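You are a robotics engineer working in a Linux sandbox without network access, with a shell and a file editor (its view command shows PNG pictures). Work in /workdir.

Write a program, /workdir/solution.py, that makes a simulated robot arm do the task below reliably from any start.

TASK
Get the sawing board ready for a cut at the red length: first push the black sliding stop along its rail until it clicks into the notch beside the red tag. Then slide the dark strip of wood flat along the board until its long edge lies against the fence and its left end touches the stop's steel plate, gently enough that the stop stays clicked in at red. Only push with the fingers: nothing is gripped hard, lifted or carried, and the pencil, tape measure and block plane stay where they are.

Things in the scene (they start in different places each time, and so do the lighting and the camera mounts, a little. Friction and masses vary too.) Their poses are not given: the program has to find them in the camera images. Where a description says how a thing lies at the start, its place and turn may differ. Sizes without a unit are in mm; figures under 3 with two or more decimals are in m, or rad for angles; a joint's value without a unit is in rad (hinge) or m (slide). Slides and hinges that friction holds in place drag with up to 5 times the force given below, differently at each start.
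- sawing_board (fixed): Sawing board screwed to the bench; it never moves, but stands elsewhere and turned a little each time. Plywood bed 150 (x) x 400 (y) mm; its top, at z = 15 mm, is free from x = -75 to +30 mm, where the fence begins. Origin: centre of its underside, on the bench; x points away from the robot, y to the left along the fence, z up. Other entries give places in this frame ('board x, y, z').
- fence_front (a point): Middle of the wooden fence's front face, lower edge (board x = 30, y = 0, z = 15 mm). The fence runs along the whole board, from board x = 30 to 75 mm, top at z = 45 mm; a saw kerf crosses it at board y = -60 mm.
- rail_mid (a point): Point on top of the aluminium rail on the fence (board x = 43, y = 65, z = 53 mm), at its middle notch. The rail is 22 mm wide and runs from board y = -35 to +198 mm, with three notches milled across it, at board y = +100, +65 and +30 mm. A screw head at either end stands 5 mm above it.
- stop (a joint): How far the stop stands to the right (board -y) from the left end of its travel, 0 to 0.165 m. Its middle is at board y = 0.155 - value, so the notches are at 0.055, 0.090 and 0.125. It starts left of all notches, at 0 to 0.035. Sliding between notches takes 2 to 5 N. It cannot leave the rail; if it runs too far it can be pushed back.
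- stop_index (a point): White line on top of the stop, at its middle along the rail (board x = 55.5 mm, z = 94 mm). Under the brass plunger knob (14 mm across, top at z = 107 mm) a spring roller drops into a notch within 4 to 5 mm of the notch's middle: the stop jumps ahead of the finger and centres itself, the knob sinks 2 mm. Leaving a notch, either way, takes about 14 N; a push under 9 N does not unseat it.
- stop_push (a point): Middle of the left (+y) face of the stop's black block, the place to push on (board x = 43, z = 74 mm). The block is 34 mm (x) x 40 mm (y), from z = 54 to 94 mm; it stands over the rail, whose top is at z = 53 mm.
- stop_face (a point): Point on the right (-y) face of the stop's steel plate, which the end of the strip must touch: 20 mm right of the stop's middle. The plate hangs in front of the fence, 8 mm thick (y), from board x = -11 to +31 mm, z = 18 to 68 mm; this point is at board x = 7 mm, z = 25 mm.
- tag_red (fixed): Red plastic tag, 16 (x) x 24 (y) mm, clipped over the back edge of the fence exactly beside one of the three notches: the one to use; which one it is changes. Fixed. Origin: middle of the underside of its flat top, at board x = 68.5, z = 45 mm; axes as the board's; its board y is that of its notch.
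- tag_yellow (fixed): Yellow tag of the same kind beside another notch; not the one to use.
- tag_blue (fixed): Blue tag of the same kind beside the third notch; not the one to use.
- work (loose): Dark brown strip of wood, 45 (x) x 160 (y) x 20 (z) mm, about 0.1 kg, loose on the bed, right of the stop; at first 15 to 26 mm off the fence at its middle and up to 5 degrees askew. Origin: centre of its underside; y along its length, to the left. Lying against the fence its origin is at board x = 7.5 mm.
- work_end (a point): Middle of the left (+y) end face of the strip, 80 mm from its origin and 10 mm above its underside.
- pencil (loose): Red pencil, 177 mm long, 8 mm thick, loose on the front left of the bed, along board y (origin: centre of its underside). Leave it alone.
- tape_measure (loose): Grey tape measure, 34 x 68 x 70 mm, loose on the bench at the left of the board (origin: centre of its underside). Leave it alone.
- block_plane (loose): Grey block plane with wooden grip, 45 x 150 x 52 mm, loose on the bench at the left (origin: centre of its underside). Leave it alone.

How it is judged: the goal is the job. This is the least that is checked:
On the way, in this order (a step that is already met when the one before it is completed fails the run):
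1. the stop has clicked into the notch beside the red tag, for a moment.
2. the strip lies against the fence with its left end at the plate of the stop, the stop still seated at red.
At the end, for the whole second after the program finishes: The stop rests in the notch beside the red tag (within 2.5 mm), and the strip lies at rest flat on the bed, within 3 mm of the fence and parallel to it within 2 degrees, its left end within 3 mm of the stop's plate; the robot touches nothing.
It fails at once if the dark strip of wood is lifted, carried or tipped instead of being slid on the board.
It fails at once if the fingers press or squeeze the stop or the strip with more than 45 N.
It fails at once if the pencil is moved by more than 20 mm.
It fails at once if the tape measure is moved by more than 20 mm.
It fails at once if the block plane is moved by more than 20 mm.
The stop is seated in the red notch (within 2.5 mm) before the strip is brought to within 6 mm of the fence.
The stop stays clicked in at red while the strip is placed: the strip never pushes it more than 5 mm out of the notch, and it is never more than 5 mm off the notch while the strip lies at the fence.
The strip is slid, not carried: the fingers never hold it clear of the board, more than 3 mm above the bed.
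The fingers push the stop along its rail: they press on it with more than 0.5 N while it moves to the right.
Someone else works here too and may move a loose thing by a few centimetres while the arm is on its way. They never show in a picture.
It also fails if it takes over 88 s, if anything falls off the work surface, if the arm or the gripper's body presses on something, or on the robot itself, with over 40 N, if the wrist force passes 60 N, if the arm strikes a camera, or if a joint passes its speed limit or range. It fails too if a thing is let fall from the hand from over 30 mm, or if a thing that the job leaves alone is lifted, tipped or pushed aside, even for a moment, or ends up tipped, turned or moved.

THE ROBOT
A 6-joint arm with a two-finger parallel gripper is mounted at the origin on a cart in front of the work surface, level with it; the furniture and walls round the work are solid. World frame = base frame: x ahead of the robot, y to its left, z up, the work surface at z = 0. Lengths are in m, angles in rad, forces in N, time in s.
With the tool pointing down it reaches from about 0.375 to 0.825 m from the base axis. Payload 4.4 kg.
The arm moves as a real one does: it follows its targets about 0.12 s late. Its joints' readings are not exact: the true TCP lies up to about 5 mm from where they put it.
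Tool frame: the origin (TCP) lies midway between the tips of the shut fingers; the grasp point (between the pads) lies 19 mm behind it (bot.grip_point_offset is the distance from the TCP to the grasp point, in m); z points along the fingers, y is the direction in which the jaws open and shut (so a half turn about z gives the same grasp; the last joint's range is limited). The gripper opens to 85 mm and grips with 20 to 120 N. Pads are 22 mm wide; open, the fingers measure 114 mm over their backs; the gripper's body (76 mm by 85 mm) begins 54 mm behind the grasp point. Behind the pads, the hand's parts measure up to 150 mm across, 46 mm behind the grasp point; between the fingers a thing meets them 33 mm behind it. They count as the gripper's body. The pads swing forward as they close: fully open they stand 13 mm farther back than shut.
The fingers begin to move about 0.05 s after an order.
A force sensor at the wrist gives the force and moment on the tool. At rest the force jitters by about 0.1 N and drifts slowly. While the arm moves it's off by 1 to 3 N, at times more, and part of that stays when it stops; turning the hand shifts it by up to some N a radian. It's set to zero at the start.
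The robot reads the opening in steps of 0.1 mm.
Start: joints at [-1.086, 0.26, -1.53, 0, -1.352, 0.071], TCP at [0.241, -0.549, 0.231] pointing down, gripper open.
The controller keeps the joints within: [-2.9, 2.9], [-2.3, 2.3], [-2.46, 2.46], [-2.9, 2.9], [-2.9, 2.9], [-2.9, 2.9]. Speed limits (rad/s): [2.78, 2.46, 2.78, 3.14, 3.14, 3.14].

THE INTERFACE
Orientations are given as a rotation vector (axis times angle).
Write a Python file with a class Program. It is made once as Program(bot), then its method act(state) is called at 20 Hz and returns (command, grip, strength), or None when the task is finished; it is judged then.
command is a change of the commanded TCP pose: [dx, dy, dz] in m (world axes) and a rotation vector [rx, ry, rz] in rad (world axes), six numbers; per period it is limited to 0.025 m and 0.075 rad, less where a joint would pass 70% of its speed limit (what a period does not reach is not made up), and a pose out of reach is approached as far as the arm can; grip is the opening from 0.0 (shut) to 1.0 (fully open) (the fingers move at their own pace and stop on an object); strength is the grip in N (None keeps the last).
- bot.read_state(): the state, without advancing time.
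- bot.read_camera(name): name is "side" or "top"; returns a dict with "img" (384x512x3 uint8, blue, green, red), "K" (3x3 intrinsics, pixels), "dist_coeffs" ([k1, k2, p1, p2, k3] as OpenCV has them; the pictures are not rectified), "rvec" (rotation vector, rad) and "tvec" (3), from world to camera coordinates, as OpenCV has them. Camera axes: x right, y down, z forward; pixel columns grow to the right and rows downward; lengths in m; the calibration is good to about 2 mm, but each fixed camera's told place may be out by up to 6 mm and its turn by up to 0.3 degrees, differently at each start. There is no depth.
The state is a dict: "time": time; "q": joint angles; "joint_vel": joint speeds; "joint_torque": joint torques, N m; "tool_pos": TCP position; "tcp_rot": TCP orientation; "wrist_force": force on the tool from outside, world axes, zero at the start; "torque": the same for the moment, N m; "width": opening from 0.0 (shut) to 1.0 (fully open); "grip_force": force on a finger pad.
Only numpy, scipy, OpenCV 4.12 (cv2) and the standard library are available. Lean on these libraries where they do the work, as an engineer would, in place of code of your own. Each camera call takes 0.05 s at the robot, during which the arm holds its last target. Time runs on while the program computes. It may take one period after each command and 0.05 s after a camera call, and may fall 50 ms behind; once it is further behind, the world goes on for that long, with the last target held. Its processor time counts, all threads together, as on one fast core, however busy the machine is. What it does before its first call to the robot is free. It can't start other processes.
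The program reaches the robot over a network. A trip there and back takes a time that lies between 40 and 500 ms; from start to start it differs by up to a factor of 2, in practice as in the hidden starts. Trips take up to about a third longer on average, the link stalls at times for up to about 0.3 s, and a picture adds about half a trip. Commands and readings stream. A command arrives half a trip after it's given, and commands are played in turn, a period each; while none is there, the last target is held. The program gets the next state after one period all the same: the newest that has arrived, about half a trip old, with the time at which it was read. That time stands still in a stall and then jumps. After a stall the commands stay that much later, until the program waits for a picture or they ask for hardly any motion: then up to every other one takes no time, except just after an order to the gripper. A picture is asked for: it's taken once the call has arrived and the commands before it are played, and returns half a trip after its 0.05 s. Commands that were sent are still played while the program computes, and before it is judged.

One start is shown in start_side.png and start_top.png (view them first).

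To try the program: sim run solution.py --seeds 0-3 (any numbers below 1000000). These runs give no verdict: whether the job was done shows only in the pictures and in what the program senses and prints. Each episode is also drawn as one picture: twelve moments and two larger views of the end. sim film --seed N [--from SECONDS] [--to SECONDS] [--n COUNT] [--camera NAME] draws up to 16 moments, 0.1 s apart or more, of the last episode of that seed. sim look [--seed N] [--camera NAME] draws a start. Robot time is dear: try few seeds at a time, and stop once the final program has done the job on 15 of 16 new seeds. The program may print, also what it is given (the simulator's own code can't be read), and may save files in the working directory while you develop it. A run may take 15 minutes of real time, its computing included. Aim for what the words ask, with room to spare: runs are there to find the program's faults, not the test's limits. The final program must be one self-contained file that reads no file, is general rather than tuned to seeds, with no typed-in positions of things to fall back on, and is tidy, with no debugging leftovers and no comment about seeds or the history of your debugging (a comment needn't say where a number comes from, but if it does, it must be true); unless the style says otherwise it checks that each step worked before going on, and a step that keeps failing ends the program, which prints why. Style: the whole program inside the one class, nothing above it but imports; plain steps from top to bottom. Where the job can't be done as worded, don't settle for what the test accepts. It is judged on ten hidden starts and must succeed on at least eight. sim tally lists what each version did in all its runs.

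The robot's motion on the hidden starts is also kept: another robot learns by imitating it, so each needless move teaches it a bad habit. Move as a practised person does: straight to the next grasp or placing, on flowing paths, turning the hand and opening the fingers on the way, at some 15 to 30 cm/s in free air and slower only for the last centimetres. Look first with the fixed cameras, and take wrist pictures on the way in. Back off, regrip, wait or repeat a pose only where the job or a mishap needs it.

View /workdir/start_side.png

View /workdir/start_top.png

```bash
cd /workdir; ls -la; sim --help; sim run --help; sim look --help; sim film --help; nproc; python3 -c "import cv2,scipy,numpy;print(cv2.__version__,scipy.__version__,numpy.__version__)"
```

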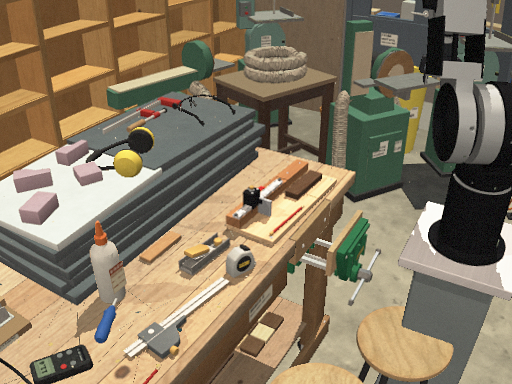

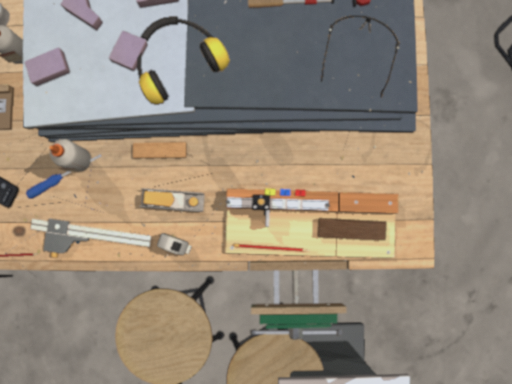

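```text
total 612
drwxr-xr-x  3 agent agent   4096 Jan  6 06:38 .
drwxr-xr-x 23 root  root    4096 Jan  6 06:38 ..
drwxr-xr-x  2 agent agent   4096 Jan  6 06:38 pics
-rw-r--r--  1 agent agent 372756 Jan  1  1970 start_side.png
-rw-r--r--  1 agent agent 237558 Jan  1  1970 start_top.png
usage: sim [-h] {run,look,film,tally} ...

positional arguments:
  {run,look,film,tally}

options:
  -h, --help            show this help message and exit
usage: sim run [-h] [--seeds SEEDS] [--film] program

positional arguments:
  program

options:
  -h, --help     show this help message and exit
  --seeds SEEDS
  --film
usage: sim look [-h] [--seed SEED] [--camera CAMERA]

options:
  -h, --help       show this help message and exit
  --seed SEED
  --camera CAMERA
usage: sim film [-h] [--seed SEED] [--from START] [--to STOP] [--n N]
                [--camera CAMERA]

options:
  -h, --help       show this help message and exit
  --seed SEED
  --from START
  --to STOP
  --n N
  --camera CAMERA
4
4.12.0 1.16.1 2.3.5
```

```bash
cd /workdir; mkdir -p dev data; cat > dev/grab.py <<'E'
import numpy as np, cv2, pickle, time, os
class Program:
    def __init__(s,bot):
        s.bot=bot
    def act(s,state):
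        d={'state':state}
        for n in ('top','side'):
            d[n]=s.bot.read_camera(n)
        d['top2']=s.bot.read_camera('top')
        d['state2']=s.bot.read_state()
        k=len(os.listdir('/workdir/data'))
        pickle.dump(d,open('/workdir/data/g%02d.pkl'%k,'wb'))
        print(k,state,d['state2']['time'])
        for n in ('top','side'): print({a:b for a,b in d[n].items() if a!='img'})
        return None
E
time sim run dev/grab.py --seeds 0-1; ls data pics; sim look --seed 2; sim tally
```

```text
seed 0: ran (2.23 s)
  peaks (forces smoothed over 0.04 s; joint_speed as a share of its limit): {'wrist_N': 0.03, 'joint_speed': 0.0}
  printed:
    1 {'time': 0.0, 'q': array([-1.08580610e+00,  2.60505499e-01, -1.53043691e+00,  7.93376983e-05,
           -1.35170170e+00,  7.12843875e-02]), 'joint_vel': array([ 1.12048991e-03, -6.77484633e-04, -2.51473005e-03, -7.41217306e-04,
           -1.05956872e-03, -2.25308063e-05]), 'joint_torque': array([-3.48001936e-03, -5.66856011e+01,  3.60317622e+01, -1.31560494e+00,
            2.33890801e-02,  2.23228661e-03]), 'tool_pos': array([ 0.24111141, -0.54907378,  0.23072749]), 'tcp_rot': array([-2.62991315e+00,  1.71741805e+00,  1.38426527e-03]), 'wrist_force': array([0., 0., 0.]), 'torque': array([-7.42387760e-05, -1.04456330e-03,  6.31867201e-04]), 'grip_force': 0.0, 'width': 0.9993676814988289} 0.8583
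    {'K': array([[600.40154872,   0.        , 254.94115906],
           [  0.        , 600.40154872, 196.60993226],
           [  0.        ,   0.        ,   1.        ]]), 'dist_coeffs': array([-0.2220339,  0.       ,  0.       ,  0.       ,  0.       ]), 'rvec': array([ 2.19910055, -2.19310979,  0.05783221]), 'tvec': array([0.21147277, 0.58378066, 1.36885477])}
    {'K': array([[484.30307359,   0.        , 248.96327048],
           [  0.        , 484.30307359, 186.92366334],
           [  0.        ,   0.        ,   1.        ]]), 'dist_coeffs': array([-0.19461693,  0.        ,  0.        ,  0.        ,  0.        ]), 'rvec': array([ 0.67227883, -2.40053794,  1.39008262]), 'tvec': array([0.57408096, 0.13218421, 1.24903907])}
seed 1: ran (2.14 s)
  peaks (forces smoothed over 0.04 s; joint_speed as a share of its limit): {'wrist_N': 0.03, 'joint_speed': 0.0}
  printed:
    0 {'time': 0.0, 'q': array([-1.08579882e+00,  2.60512170e-01, -1.53044707e+00,  7.20914777e-05,
           -1.35169964e+00,  7.13036428e-02]), 'joint_vel': array([-3.78895741e-04,  3.79477681e-04, -2.19493694e-03,  7.09426974e-05,
            3.11275352e-03,  1.86934956e-03]), 'joint_torque': array([-2.26573406e-03, -5.66929439e+01,  3.60345337e+01, -1.31477336e+00,
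            2.95768077e-02,  5.20695349e-03]), 'tool_pos': array([ 0.2411109 , -0.54906902,  0.23071886]), 'tcp_rot': array([-2.62990340e+00,  1.71743118e+00,  1.40994439e-03]), 'wrist_force': array([0., 0., 0.]), 'torque': array([0.01210708, 0.00807092, 0.00456208]), 'grip_force': 0.0, 'width': 0.9993676814988289} 0.75
    {'K': array([[600.40154872,   0.        , 254.94115906],
           [  0.        , 600.40154872, 196.60993226],
           [  0.        ,   0.        ,   1.        ]]), 'dist_coeffs': array([-0.2220339,  0.       ,  0.       ,  0.       ,  0.       ]), 'rvec': array([ 2.18967835, -2.23220927,  0.03650661]), 'tvec': array([0.20566234, 0.54518519, 1.37932827])}
    {'K': array([[484.30307359,   0.        , 248.96327048],
           [  0.        , 484.30307359, 186.92366334],
           [  0.        ,   0.        ,   1.        ]]), 'dist_coeffs': array([-0.19461693,  0.        ,  0.        ,  0.        ,  0.        ]), 'rvec': array([ 0.66371571, -2.43205738,  1.37868084]), 'tvec': array([0.56887774, 0.12747793, 1.26968632])}
2 run
data:
g00.pkl
g01.pkl

pics:
picture: /workdir/pics/look_1.png
version 1, dev/grab.py: 2 runs, on seeds 0-1; peak wrist force 0 N, highest fall 0 mm, largest shift of a thing to be left alone 0 mm
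The program as it stands hasn't run.

real	0m6.480s
user	0m0.031s
sys	0m0.004s
```

```bash
cd /workdir; rm data/*; cat > dev/grab.py <<'E'
import numpy as np, cv2, pickle, time, os
class Program:
    def __init__(s,bot):
        s.bot=bot
    def act(s,state):
        d={'state':state}
        for n in ('top','side'):
            d[n]=s.bot.read_camera(n)
        d['top2']=s.bot.read_camera('top')
        k='%08d'%int(abs(d['top']['tvec'][0])*1e8)
        pickle.dump(d,open('/workdir/data/g%s.pkl'%k,'wb'))
        print(k,s.bot.read_state()['time'])
        return None
E
sim run dev/grab.py --seeds 0-11 | grep -A2 seed | grep -v peaks; sim run dev/grab.py --seeds 0-0 >/dev/null; ls -tr data
```

View /workdir/pics/look_1.png

```text
seed 0: ran (2.23 s)
  printed:
--
seed 1: ran (2.14 s)
  printed:
--
seed 2: ran (2.22 s)
  printed:
--
seed 3: ran (1.98 s)
  printed:
--
seed 4: ran (1.89 s)
  printed:
--
seed 5: ran (2.15 s)
  printed:
--
seed 6: ran (1.92 s)
  printed:
--
seed 7: ran (2.11 s)
  printed:
--
seed 8: ran (1.91 s)
  printed:
--
seed 9: ran (2.04 s)
  printed:
--
seed 10: ran (2.1 s)
  printed:
--
seed 11: ran (1.86 s)
  printed:
g20566234.pkl
g21741774.pkl
g20679701.pkl
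g20850262.pkl
g20988904.pkl
g17677784.pkl
g18383515.pkl
g20527894.pkl
g21120126.pkl
g19553127.pkl
g19644719.pkl
g21147277.pkl
```

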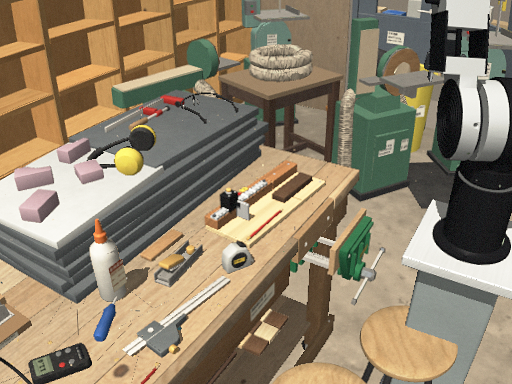

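```bash
cd /workdir; cat > dev/view.py <<'E'
import numpy as np, cv2, pickle, glob
fs=sorted(glob.glob('data/g*.pkl'))
T=[];S=[]
for f in fs:
    d=pickle.load(open(f,'rb'))
    c=d['top']
    R=cv2.Rodrigues(c['rvec'])[0]; R2=cv2.Rodrigues(d['side']['rvec'])[0]
    print(f,(-R.T@c['tvec']).round(3),(-R2.T@d['side']['tvec']).round(3), np.abs(c['img'].astype(int)-d['top2']['img']).std())
    xs=np.arange(0.72,0.44,-0.001); ys=np.arange(0.20,-0.45,-0.001)
    Y,X=np.meshgrid(ys,xs)
    P=np.stack([X,Y,np.full_like(X,0.03)],-1).reshape(-1,3)
    uv=cv2.projectPoints(P,c['rvec'],c['tvec'],c['K'],c['dist_coeffs'])[0].reshape(*X.shape,2).astype(np.float32)
    T.append(cv2.remap(c['img'],uv[...,0],uv[...,1],cv2.INTER_CUBIC))
    S.append(cv2.resize(d['side']['img'][140:270,190:350],None,fx=4,fy=4,interpolation=cv2.INTER_CUBIC))
cv2.imwrite('dev/t.png',np.vstack([np.hstack(T[i:i+3]) for i in range(0,12,3)]))
cv2.imwrite('dev/s.png',np.vstack([np.hstack(S[i:i+3]) for i in range(0,6,3)]))
d=pickle.load(open(fs[0],'rb'))
cv2.imwrite('dev/a.png',cv2.resize(d['top']['img'][160:290,190:430],None,fx=7,fy=7,interpolation=cv2.INTER_CUBIC))
cv2.imwrite('dev/b.png',cv2.resize(d['side']['img'][140:270,190:350],None,fx=9,fy=9,interpolation=cv2.INTER_CUBIC))
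E
python3 dev/view.py
```

View /workdir/dev/t.png

View /workdir/dev/a.png

View /workdir/dev/b.png

```text
data/g17677784.pkl [0.496 0.184 1.42 ] [-0.054  1.159  0.764] 0.7841607323707265
data/g18383515.pkl [0.513 0.213 1.389] [-0.055  1.145  0.734] 0.7980097542272201
data/g19553127.pkl [0.501 0.199 1.423] [-0.043  1.185  0.74 ] 0.7483127784587467
data/g19644719.pkl [0.49  0.201 1.39 ] [-0.052  1.162  0.745] 0.7612376994016145
data/g20527894.pkl [0.488 0.209 1.411] [-0.029  1.173  0.757] 0.7666506615363934
data/g20566234.pkl [0.512 0.204 1.392] [-0.04   1.169  0.763] 0.7658289885296047
data/g20679701.pkl [0.514 0.196 1.416] [-0.058  1.162  0.755] 0.7654407614839728
data/g20850262.pkl [0.489 0.203 1.419] [-0.029  1.159  0.749] 0.7789628255828637
data/g20988904.pkl [0.514 0.202 1.389] [-0.051  1.171  0.764] 0.765537036645554
data/g21120126.pkl [0.486 0.198 1.416] [-0.038  1.145  0.747] 0.7649308312586286
data/g21147277.pkl [0.512 0.215 1.397] [-0.057  1.164  0.74 ] 0.7596325064280413
data/g21741774.pkl [0.498 0.197 1.421] [-0.034  1.164  0.758] 0.7585783690056477
```

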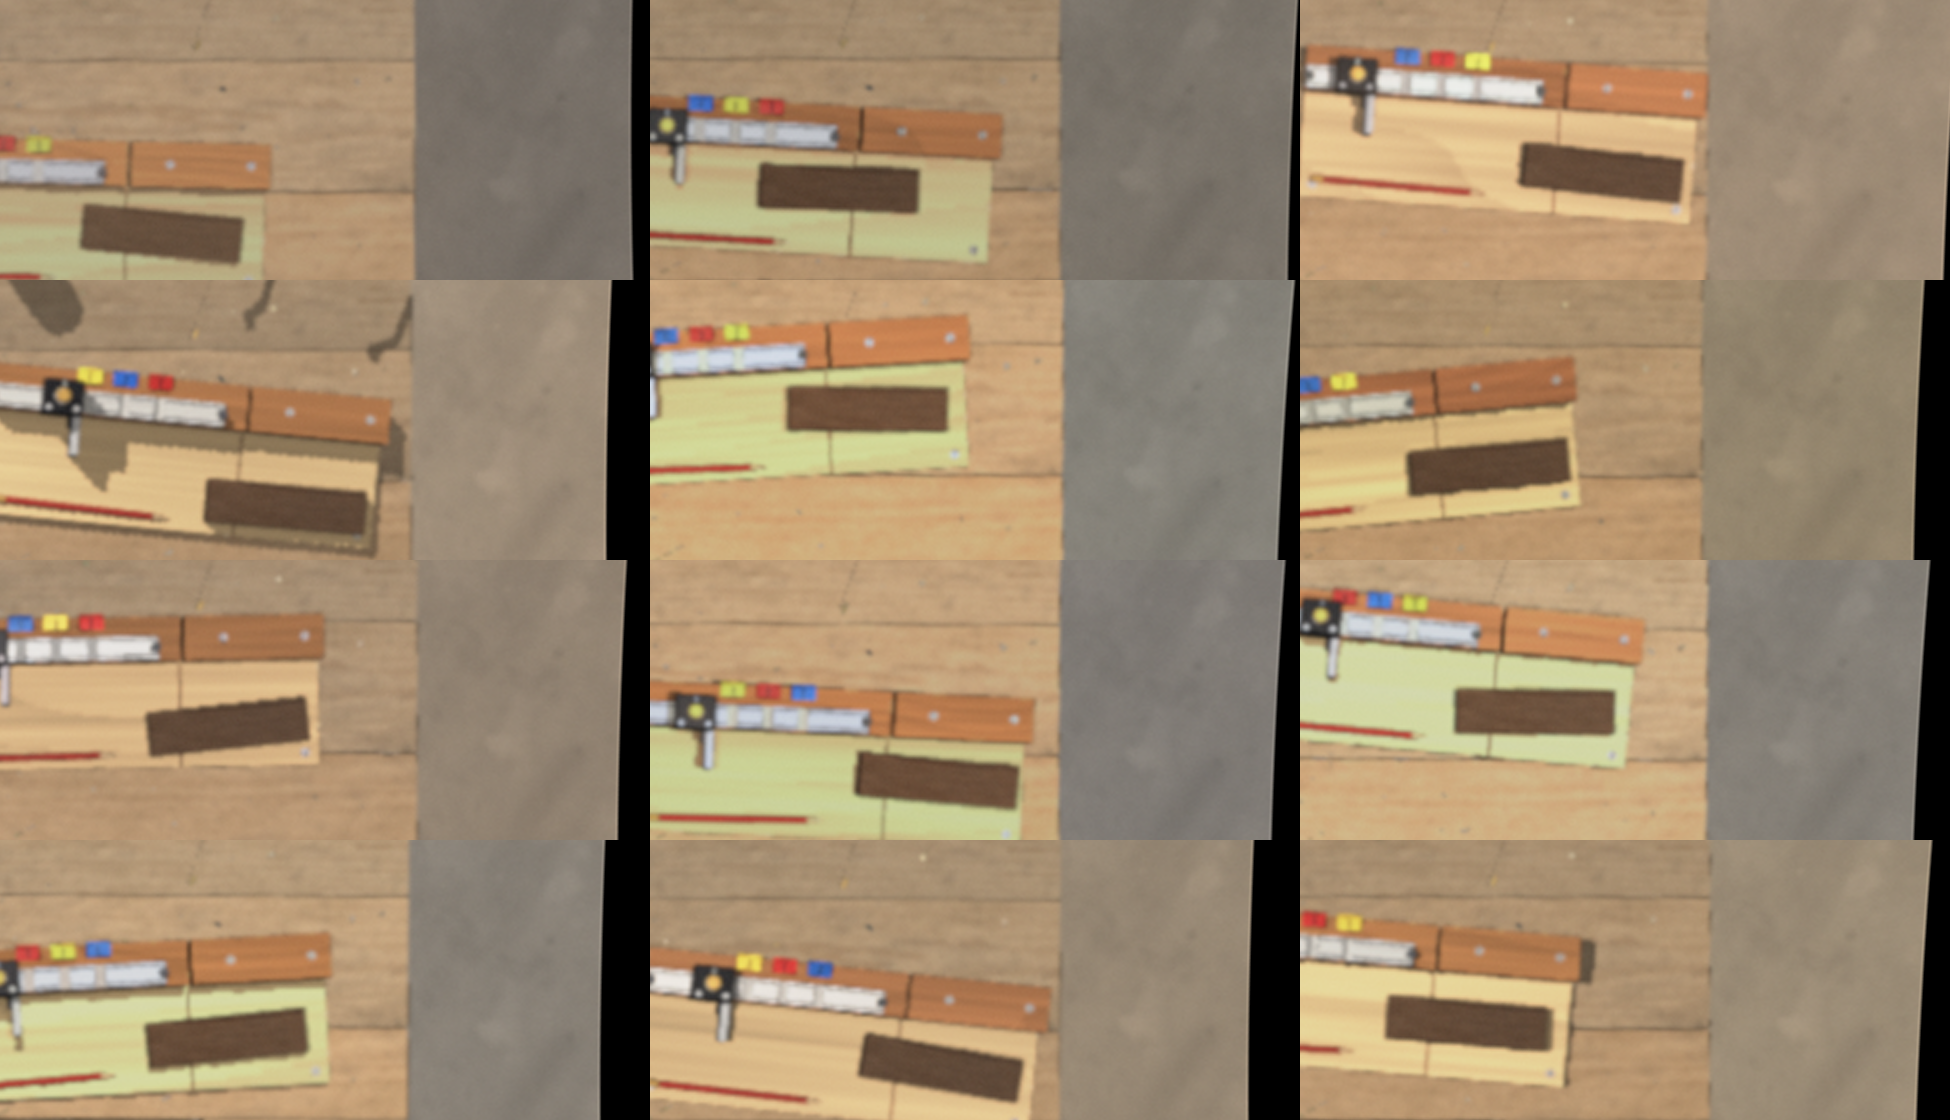

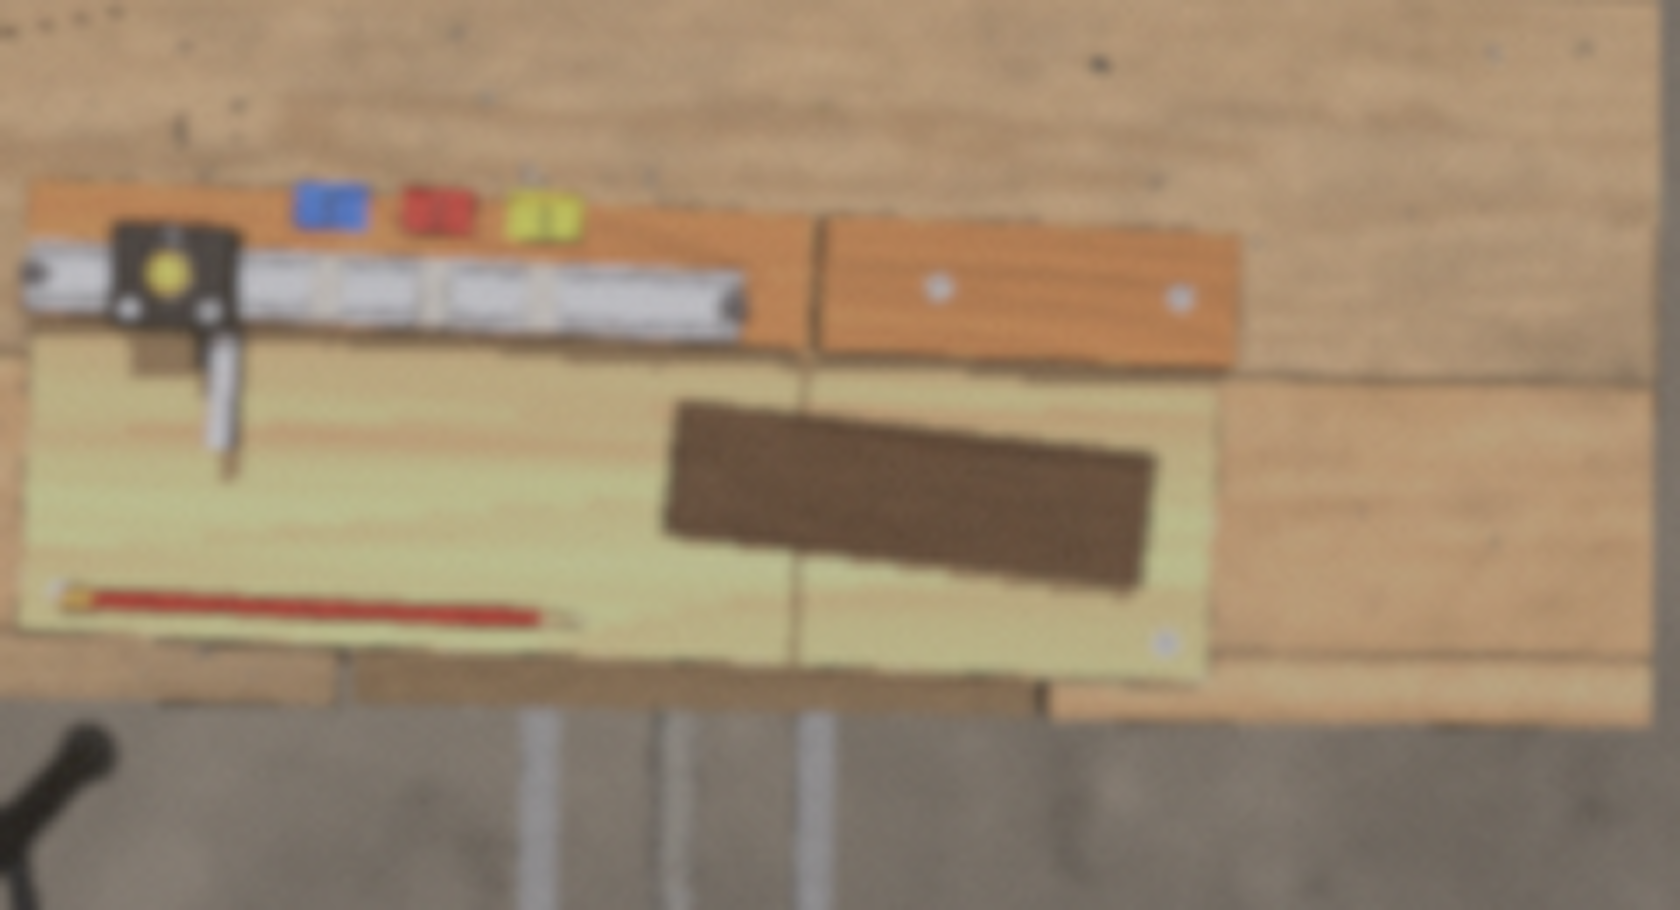

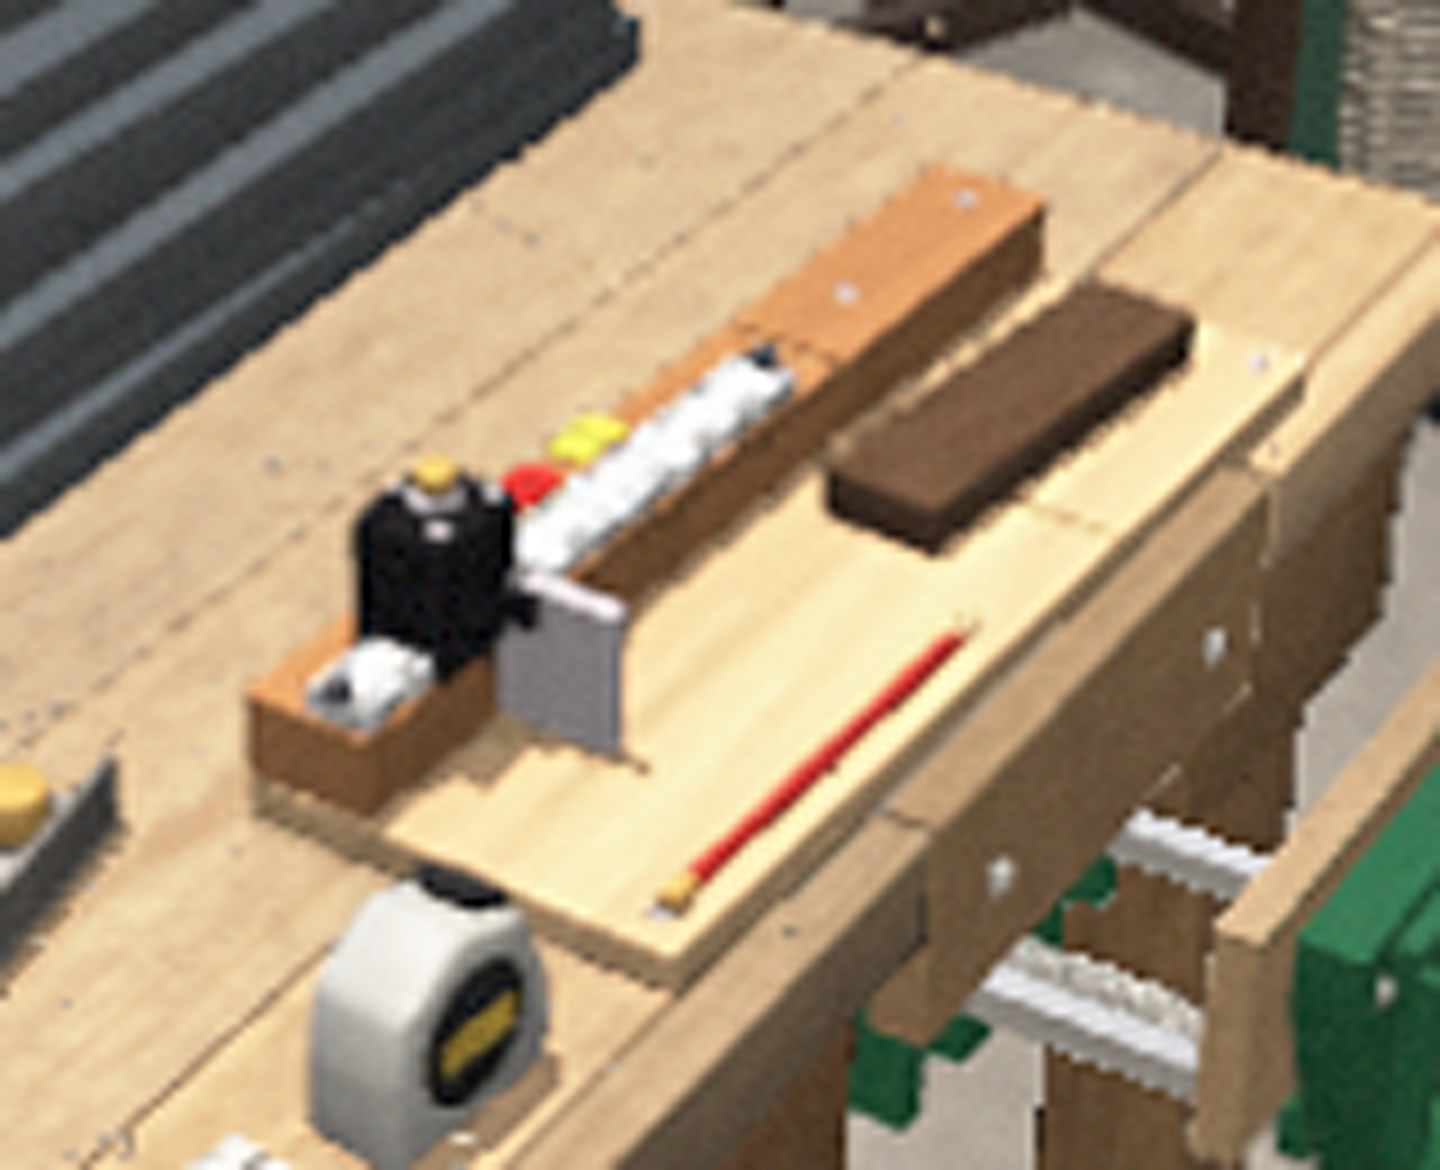

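```bash
cd /workdir; cat > dev/p0.py <<'E'
import numpy as np, cv2, pickle, glob, itertools
np.set_printoptions(precision=1,suppress=True,linewidth=200)
def rays(c):
    v,u=np.mgrid[:384,:512]
    n=cv2.undistortPointsIter(np.stack([u,v],-1).reshape(-1,1,2).astype(float),c['K'],c['dist_coeffs'],None,None,(3,20,1e-9))[:,0]
    R=cv2.Rodrigues(c['rvec'])[0]
    return -R.T@c['tvec'], (np.c_[n,np.ones(len(n))]@R).reshape(384,512,3)
def plane(o,d,z): return o[:2]+d[...,:2]*((z-o[2])/d[...,2:])
def view(c,pose,z,xr=(0.1,-0.1),yr=(0.23,-0.23),s=0.001):
    Y,X=np.meshgrid(np.arange(yr[0],yr[1],-s),np.arange(xr[0],xr[1],-s))
    cs,sn=np.cos(pose[2]),np.sin(pose[2])
    P=np.stack([pose[0]+cs*X-sn*Y,pose[1]+sn*X+cs*Y,np.full_like(X,z)],-1).reshape(-1,3)
    uv=cv2.projectPoints(P,c['rvec'],c['tvec'],c['K'],c['dist_coeffs'])[0].reshape(*X.shape,2).astype(np.float32)
    return cv2.remap(c['img'],uv[...,0],uv[...,1],cv2.INTER_CUBIC)
def coarse(c):
    o,d=rays(c); xy=plane(o,d,0.047)
    hsv=cv2.cvtColor(c['img'],cv2.COLOR_BGR2HSV); h,s,v=cv2.split(hsv)
    ms=[((h<6)|(h>170))&(s>120),(h>24)&(h<42)&(s>110),(h>100)&(h<125)&(s>90)]
    B=[]
    for m in ms:
        n,l,st,ce=cv2.connectedComponentsWithStats((m&(v>70)).astype(np.uint8))
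        B.append([xy[l==i].mean(0) for i in range(1,n) if 20<st[i,4]<130])
    best=min(itertools.product(*B),key=lambda t:np.abs(np.sort([np.linalg.norm(a-b) for a,b in itertools.combinations(t,2)])-[.035,.035,.07]).sum())
    t=np.array(best); k=np.argsort(t[:,1]); dd=t[k[2]]-t[k[0]]
    th=np.arctan2(-dd[0],dd[1]); cs,sn=np.cos(th),np.sin(th)
    p=t.mean(0)-np.array([cs*.0685-sn*.065,sn*.0685+cs*.065])
    return np.r_[p,th],list(k).index(0)
if __name__=='__main__':
  T=[]
  for f in sorted(glob.glob('data/g*.pkl')):
    c=pickle.load(open(f,'rb'))['top']
    p,r=coarse(c); print(p[:2]*1e3,np.degrees(p[2]).round(1),r)
    T.append(view(c,p,0.04,s=0.0007))
  cv2.imwrite('dev/t.png',np.vstack([np.hstack(T[i:i+3]) for i in range(0,12,3)]))
E
python3 dev/p0.py
```

View /workdir/dev/t.png

```text
[506.1 133.7] -1.4 1
[542.8  53.1] -2.6 0
[586.5  -0.3] -4.2 1
[545.2  18.4] -5.6 0
[599.6  80.8] 3.4 1
[552.6 120.8] 5.6 2
[588.6  79. ] 1.1 0
[516.4  21.9] -2.9 1
[604.3  63.4] -5.2 2
[543.2  68.6] 3.9 2
[519.3   9.2] -5.5 1
[563.5 129.2] -6.2 1
```

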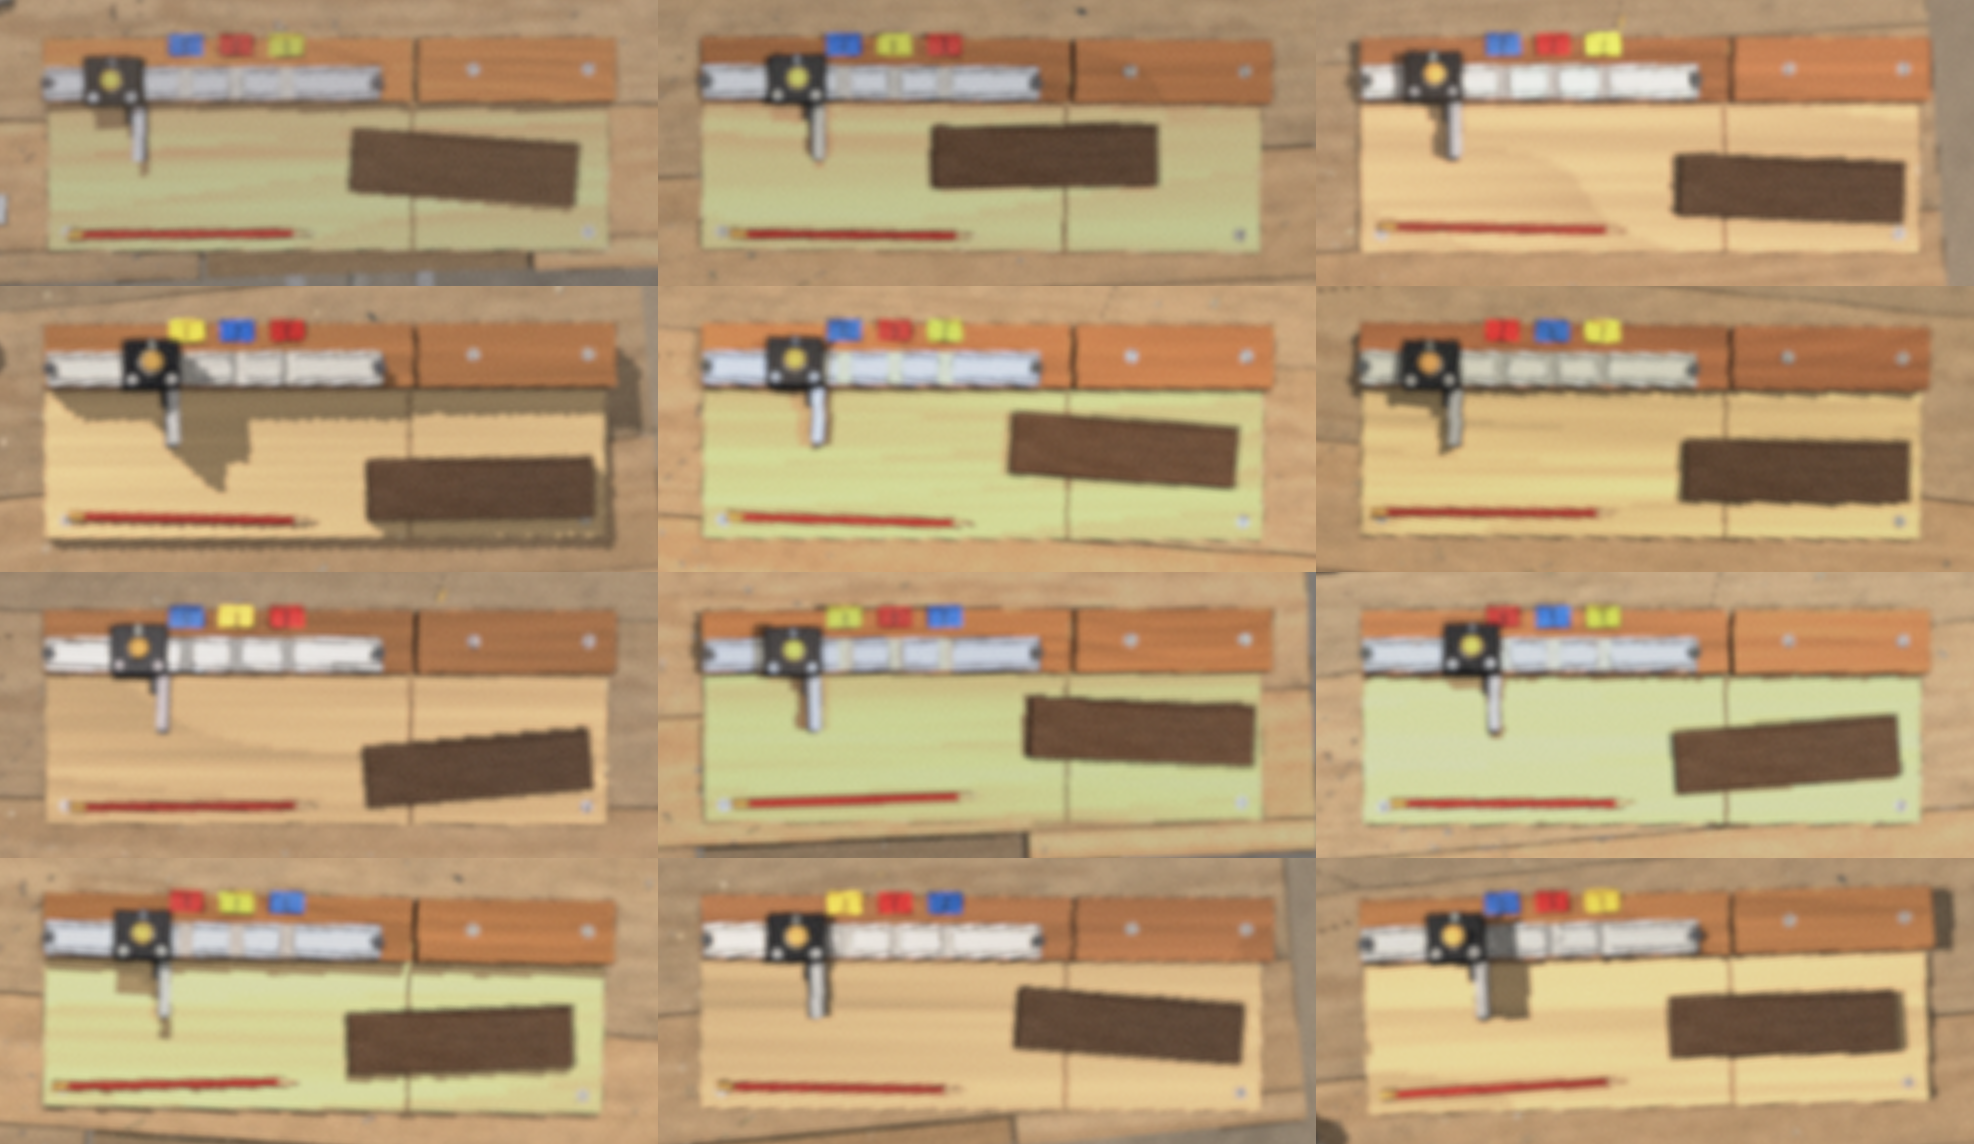

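```bash
cd /workdir; cat > dev/p1.py <<'E'
import sys; sys.path.insert(0,'dev')
from p0 import *
from scipy.optimize import least_squares
from scipy.ndimage import gaussian_filter1d, uniform_filter1d
def tow(pose,P):
    P=np.asarray(P,float); cs,sn=np.cos(pose[2]),np.sin(pose[2])
    return np.stack([pose[0]+cs*P[...,0]-sn*P[...,1],pose[1]+sn*P[...,0]+cs*P[...,1],P[...,2]],-1)
def samp(c,pose,P):
    W=tow(pose,P)
    uv=cv2.projectPoints(W.reshape(-1,3),c['rvec'],c['tvec'],c['K'],c['dist_coeffs'])[0].reshape(*W.shape[:-1],2).astype(np.float32)
    return cv2.remap(c['img'].astype(np.float32),uv[...,0],uv[...,1],cv2.INTER_CUBIC)
def grid(xs,ys,z):
    X,Y=np.meshgrid(xs,ys,indexing='ij'); return np.stack([X,Y,np.full_like(X,z)],-1)
def refine(c,p):
    ys=np.r_[np.arange(-.19,-.07,.005),np.arange(-.05,.01,.005),np.arange(.165,.195,.005)]
    xs=np.arange(.066,.084,.0005)
    I=samp(c,p,grid(xs,ys,.045))
    f=(I[...,2]-I[...,1])/(I[...,2]+I[...,1])
    g=gaussian_filter1d(f,3,axis=0,order=1,mode='nearest')
    e=xs[g.argmin(0)]-.075
    r=least_squares(lambda a:a[0]-a[1]*ys-e,[0,0],loss='soft_l1',f_scale=.0004)
    d=r.x[0]-r.x[1]*.065
    q=tow(p,[r.x[0],0,0]); q[2]=p[2]+r.x[1]
    q[:2]=tow(p,[r.x[0],-r.x[1]*.0685,0])[:2]
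    return q,np.median(abs(r.fun)),d
def stop(c,p):
    ys=np.arange(-.03,.18,.001)
    I=samp(c,p,grid(np.arange(.028,.059,.001),ys,.094))
    y=ys[uniform_filter1d(np.percentile(I[...,2],20,axis=0),40).argmin()]
    G=grid(np.arange(.031,.0551,.001),y+np.arange(-.012,.0121,.001),.105)
    I=samp(c,p,G); w=I[...,2]-I[...,0]; w=np.maximum(w-.5*w.max(),0)
    return (G*w[...,None]).sum((0,1))/w.sum(),y
def strip(c,p):
    xs=np.arange(-.09,.03,.001); ys=np.arange(-.25,.1,.001)
    I=samp(c,p,grid(xs,ys,.035))
    G=I[...,1]; 
    dark=cv2.blur(G,(100,25)).min()
    m=cv2.morphologyEx((G<dark*1.4).astype(np.uint8),cv2.MORPH_OPEN,np.ones((15,15)))
    cs=max(cv2.findContours(m,0,1)[0],key=cv2.contourArea)
    (cy,cx),(a,b),ang=cv2.minAreaRect(cs)
    if a<b: a,b,ang=b,a,ang-90
    return np.array([xs[0]+cx*.001,ys[0]+cy*.001,-np.radians(ang)]),a,b,dark
if __name__=='__main__':
  T=[]
  for f in sorted(glob.glob('data/g*.pkl')):
    c=pickle.load(open(f,'rb'))['top']
    p,r=coarse(c); q,e,d=refine(c,p); k,y=stop(c,q); s=strip(c,q)
    print(q[:2]*1e3,np.degrees([p[2],q[2]]).round(2),'%.2f %.2f'%(e*1e3,d*1e3),k*1e3,round(y*1e3),s[0][:2]*1e3,np.degrees(s[0][2]).round(1),np.array(s[1:]))
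    T.append(view(c,q,0.04,s=0.0007))
  cv2.imwrite('dev/t.png',np.vstack([np.hstack(T[i:i+3]) for i in range(0,12,3)]))
E
python3 dev/p1.py
```

```text
[504.5 133.6] [-1.4 -1.3] 0.32 -1.69 [ 43.4 148.3 105. ] 147 [-15.5 -94.6] -4.3 [158.4  45.4  78.7]
[540.5  53.6] [-2.6 -2.9] 0.20 -1.95 [ 43.5 133.7 105. ] 135 [ -5.9 -41. ] 1.0 [156.7  42.8  66.2]
[585.   -0.2] [-4.2 -4.1] 0.06 -1.52 [ 43.8 149.5 105. ] 152 [ -30.1 -101.6] -1.9 [159.9  42.7  74.2]
[543.6  18.3] [-5.6 -5.4] 0.14 -1.72 [ 44.1 126.3 105. ] 126 [ -41.5 -107.5] -0.0 [159.   43.   70.6]
[597.5  81.1] [3.4 3.1] 0.21 -1.75 [ 43.7 134.4 105. ] 134 [-11.6 -96.2] -3.2 [158.4  43.4  79.9]
[550.  121.1] [5.6 5.2] 0.23 -2.08 [ 44.3 147.6 105. ] 149 [ -26.5 -106.5] -0.0 [157.   43.   68.3]
[586.7  79.1] [1.1 1. ] 0.14 -1.73 [ 43.4 132.4 105. ] 132 [ -34.4 -104.9] 5.2 [158.   43.1  72. ]
[514.9  21.7] [-2.9 -2.6] 0.36 -1.84 [ 44.  137.5 105. ] 140 [  -9.6 -107.1] -2.3 [160.1  42.   76.4]
[602.7  63.5] [-5.2 -5.1] 0.35 -1.74 [ 43.7 121.8 105. ] 122 [-25.6 -99.3] 4.3 [156.6  43.3  80.7]
[540.9  69.5] [3.9 2.9] 0.32 -1.22 [ 43.4 130.4 105. ] 131 [-24.2 -93.7] 2.9 [157.2  43.7  75.4]
[517.4   9.9] [-5.5 -5.9] 0.18 -1.48 [ 43.3 136.2 105. ] 135 [ -14.3 -101. ] -3.6 [158.4  41.6  72.6]
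[563.7 127.4] [-6.2 -4.8] 0.23 -1.17 [ 43.6 131.4 105. ] 129 [-18.5 -96.5] -0.0 [161.   41.   72.8]
```

```bash
cd /workdir; mkdir -p looks; time (for s in $(seq 100 159); do p=$(sim look --seed $s --camera top | awk '{print $2}'); mv $p looks/$s.png; done); python3 -c "
import cv2;print(cv2.imread('looks/100.png').shape)"
cat > dev/stat.py <<'E'
import sys; sys.path.insert(0,'dev')
from p1 import *
c=pickle.load(open('data/g20527894.pkl','rb'))['top']
T=[]
for f in sorted(glob.glob('looks/*.png')):
    c['img']=cv2.imread(f)
    p,r=coarse(c); q,e,d=refine(c,p); k,y=stop(c,q); s=strip(c,q)
    print(f,q[:2]*1e3,np.degrees([p[2],q[2]]).round(2),'red',30+35*r,k*1e3,s[0][:2]*1e3,np.degrees(s[0][2]).round(1),np.array(s[1:]),'free %.0f'%(10+35*r-s[0][1]*1e3-80))
    T.append(view(c,q,0.04,s=0.0014))
cv2.imwrite('dev/t.png',np.vstack([np.hstack(T[i:i+6]) for i in range(0,60,6)]))
E
mv dev/stat.py dev/st.py; python3 dev/st.py
```

View /workdir/dev/t.png

```text
(384, 512, 3)
looks/100.png [566.3  99.5] [-7.7 -7.3] red 65 [ 43.9 137.1 105. ] [ -10.4 -107.6] 4.7 [159.2  47.5  89.9] free 73
looks/101.png [488.5  99. ] [-1.6 -1.7] red 30 [ 43.8 141.6 105. ] [ -9.5 -99.6] -0.6 [157.2  42.1  74.9] free 30
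looks/102.png [591.9 -30.2] [-2.  -2.2] red 65 [ 41.4 136.9 105. ] [ -42.6 -106.2] 0.9 [160.4  45.5  79.8] free 71
looks/103.png [568.2  56.8] [2.8 2.6] red 100 [ 43.6 123.  105. ] [ -16.1 -104.7] 3.2 [158.8  43.3  79.2] free 105
looks/104.png [545.5  95.2] [-5.6 -5.3] red 65 [ 41.9 149.8 105. ] [-13.3 -95.9] -2.6 [161.5  44.   74. ] free 61
looks/105.png [606.2  39.7] [0.6 0.2] red 30 [ 42.5 138.2 105. ] [-12.8 -93.4] 1.2 [157.6  41.7  77.1] free 23
looks/106.png [605.8 276.8] [-70.9 -72.1] red 30 [ 38.5 123.7 105. ] [ -9. -32.] -0.0 [80.  76.  92.9] free -38
looks/107.png [541.4  31.4] [2.4 2.1] red 100 [ 43.9 145.9 105. ] [-18.4 -92. ] 4.4 [159.2  44.3  69. ] free 92
looks/108.png [510.6  91. ] [-4.5 -4.7] red 100 [ 42.9 133.1 105. ] [ -29.4 -110. ] -3.9 [160.7  43.   66.7] free 110
looks/109.png [603.3  25.9] [-4.2 -4.5] red 100 [ 44. 152. 105.] [-15.  -99.2] -3.8 [160.7  43.7  71.7] free 99
looks/110.png [612.8 247.2] [-36.8 -37.8] red 30 [ 31.5 123.9 105. ] [  8.  -81.5] -0.0 [99.  42.  90.7] free 11
looks/111.png [647.8 208.6] [-57. -57.] red 30 [ 32.   57.6 105. ] [-10.   29.5] -0.0 [103.   78.   88.4] free -100
looks/112.png [584.8   2.9] [-5.6 -6.3] red 65 [ 43.7 122.9 105. ] [ -28.1 -103.9] -2.6 [161.4  43.   65.7] free 69
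looks/113.png [516.4  87.9] [-1.5 -2. ] red 30 [ 41.4 126.6 105. ] [-29.8 -98.6] -2.7 [155.7  42.6  79.1] free 29
looks/114.png [592.8 -19.3] [-0.2  0.2] red 65 [ 42.  122.9 105. ] [-20.4 -98. ] -0.7 [160.4  44.5  77.3] free 63
looks/115.png [515.5  38.2] [2.6 2.1] red 30 [ 43.3 126.9 105. ] [-22.2 -99.6] -1.1 [159.5  43.2  75.7] free 30
looks/116.png [509.5  73.4] [2.2 2. ] red 30 [ 42.6 134.9 105. ] [-20.4 -96.1] -3.1 [162.5  44.7  90.4] free 26
looks/117.png [514.1  96.2] [-4.6 -4.7] red 100 [ 41.  145.3 105. ] [ -11.8 -100.1] -3.2 [153.5  41.8  51.7] free 100
looks/118.png [546.3  21.9] [-5.3 -5.8] red 30 [ 42.4 133.8 105. ] [ -9.2 -94.5] 4.0 [157.9  42.5  65.5] free 24
looks/119.png [576.4 129.9] [-3.6 -4.2] red 100 [ 43.2 149.  105. ] [-16.3 -90.3] -4.5 [156.9  43.6  74.7] free 90
looks/120.png [591.8  89.8] [0.2 0.6] red 65 [ 41.7 152.1 105. ] [-24.9 -98.8] -3.7 [158.   43.8  79.9] free 64
looks/121.png [622.5  46. ] [-0.4 -0.4] red 30 [ 42.9 144.6 105. ] [ -11.  -106.6] -1.4 [157.2  44.6  74.6] free 37
looks/122.png [555.8  29. ] [-3.2 -3.6] red 30 [ 42.5 152.3 105. ] [ -26.6 -106.3] -1.5 [161.6  43.5  76.8] free 36
looks/123.png [551.1  84.1] [-4.8 -6.1] red 100 [ 42.5 128.2 105. ] [ -15.  -104.5] -0.0 [165.   50.   74.2] free 104
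looks/124.png [518.5 -24. ] [2.2 1.9] red 30 [ 43.8 132.9 105. ] [ -40.8 -110.1] -1.6 [160.6  43.   74.5] free 40
looks/125.png [555.2  -4.8] [-6.4 -6.3] red 30 [ 41.4 157.7 105. ] [-12.2 -32.1] -4.5 [159.4  43.6  85.6] free -38
looks/126.png [609.9  94. ] [4.6 4.8] red 65 [ 41.3 130.2 105. ] [ -23.6 -108.2] 5.2 [160.2  43.5  69.6] free 73
looks/127.png [627.4  17. ] [3.3 3.3] red 65 [ 41.9 143.3 105. ] [-15.1 -93. ] 0.9 [160.6  43.1  69.3] free 58
looks/128.png [685.7 263.6] [-64.7 -64.8] red 65 [ 31.  72. 105.] [-8.8 -2.1] 63.4 [82.7 38.5 94.5] free -33
looks/129.png [545.9  38.9] [1.  1.4] red 100 [ 42.9 143.4 105. ] [-19.  -94.9] 1.1 [162.5  45.7  62.2] free 95
looks/130.png [578.1  16.1] [-2.  -1.4] red 65 [ 41.7 142.  105. ] [-13.5 -97. ] -0.0 [158.   41.   70.9] free 62
looks/131.png [593.4  30.4] [-6.6 -6.7] red 100 [ 43.5 152.1 105. ] [-24.8 -91.3] -4.6 [156.7  46.3  64.3] free 91
looks/132.png [584.5 297.6] [-48.3 -46.9] red 30 [ 36.7 171.8 105. ] [4.5 1. ] -0.0 [84.  49.  93.7] free -71
looks/133.png [511.5  29.8] [-0.2  0.2] red 65 [ 42.5 150.9 105. ] [ -11.7 -104.6] -2.2 [159.7  42.7  67.9] free 70
looks/134.png [604.   34.4] [2.5 2. ] red 100 [ 41.  143.3 105. ] [-19.  -98.5] -3.8 [163.2  47.3  75. ] free 99

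real	2m13.971s
user	0m1.889s
sys	0m0.605s
Traceback (most recent call last):
  File "/workdir/dev/st.py", line 7, in <module>
    p,r=coarse(c); q,e,d=refine(c,p); k,y=stop(c,q); s=strip(c,q)
        ~~~~~~^^^
  File "/workdir/dev/p0.py", line 23, in coarse
    best=min(itertools.product(*B),key=lambda t:np.abs(np.sort([np.linalg.norm(a-b) for a,b in itertools.combinations(t,2)])-[.035,.035,.07]).sum())
ValueError: min() iterable argument is empty
```

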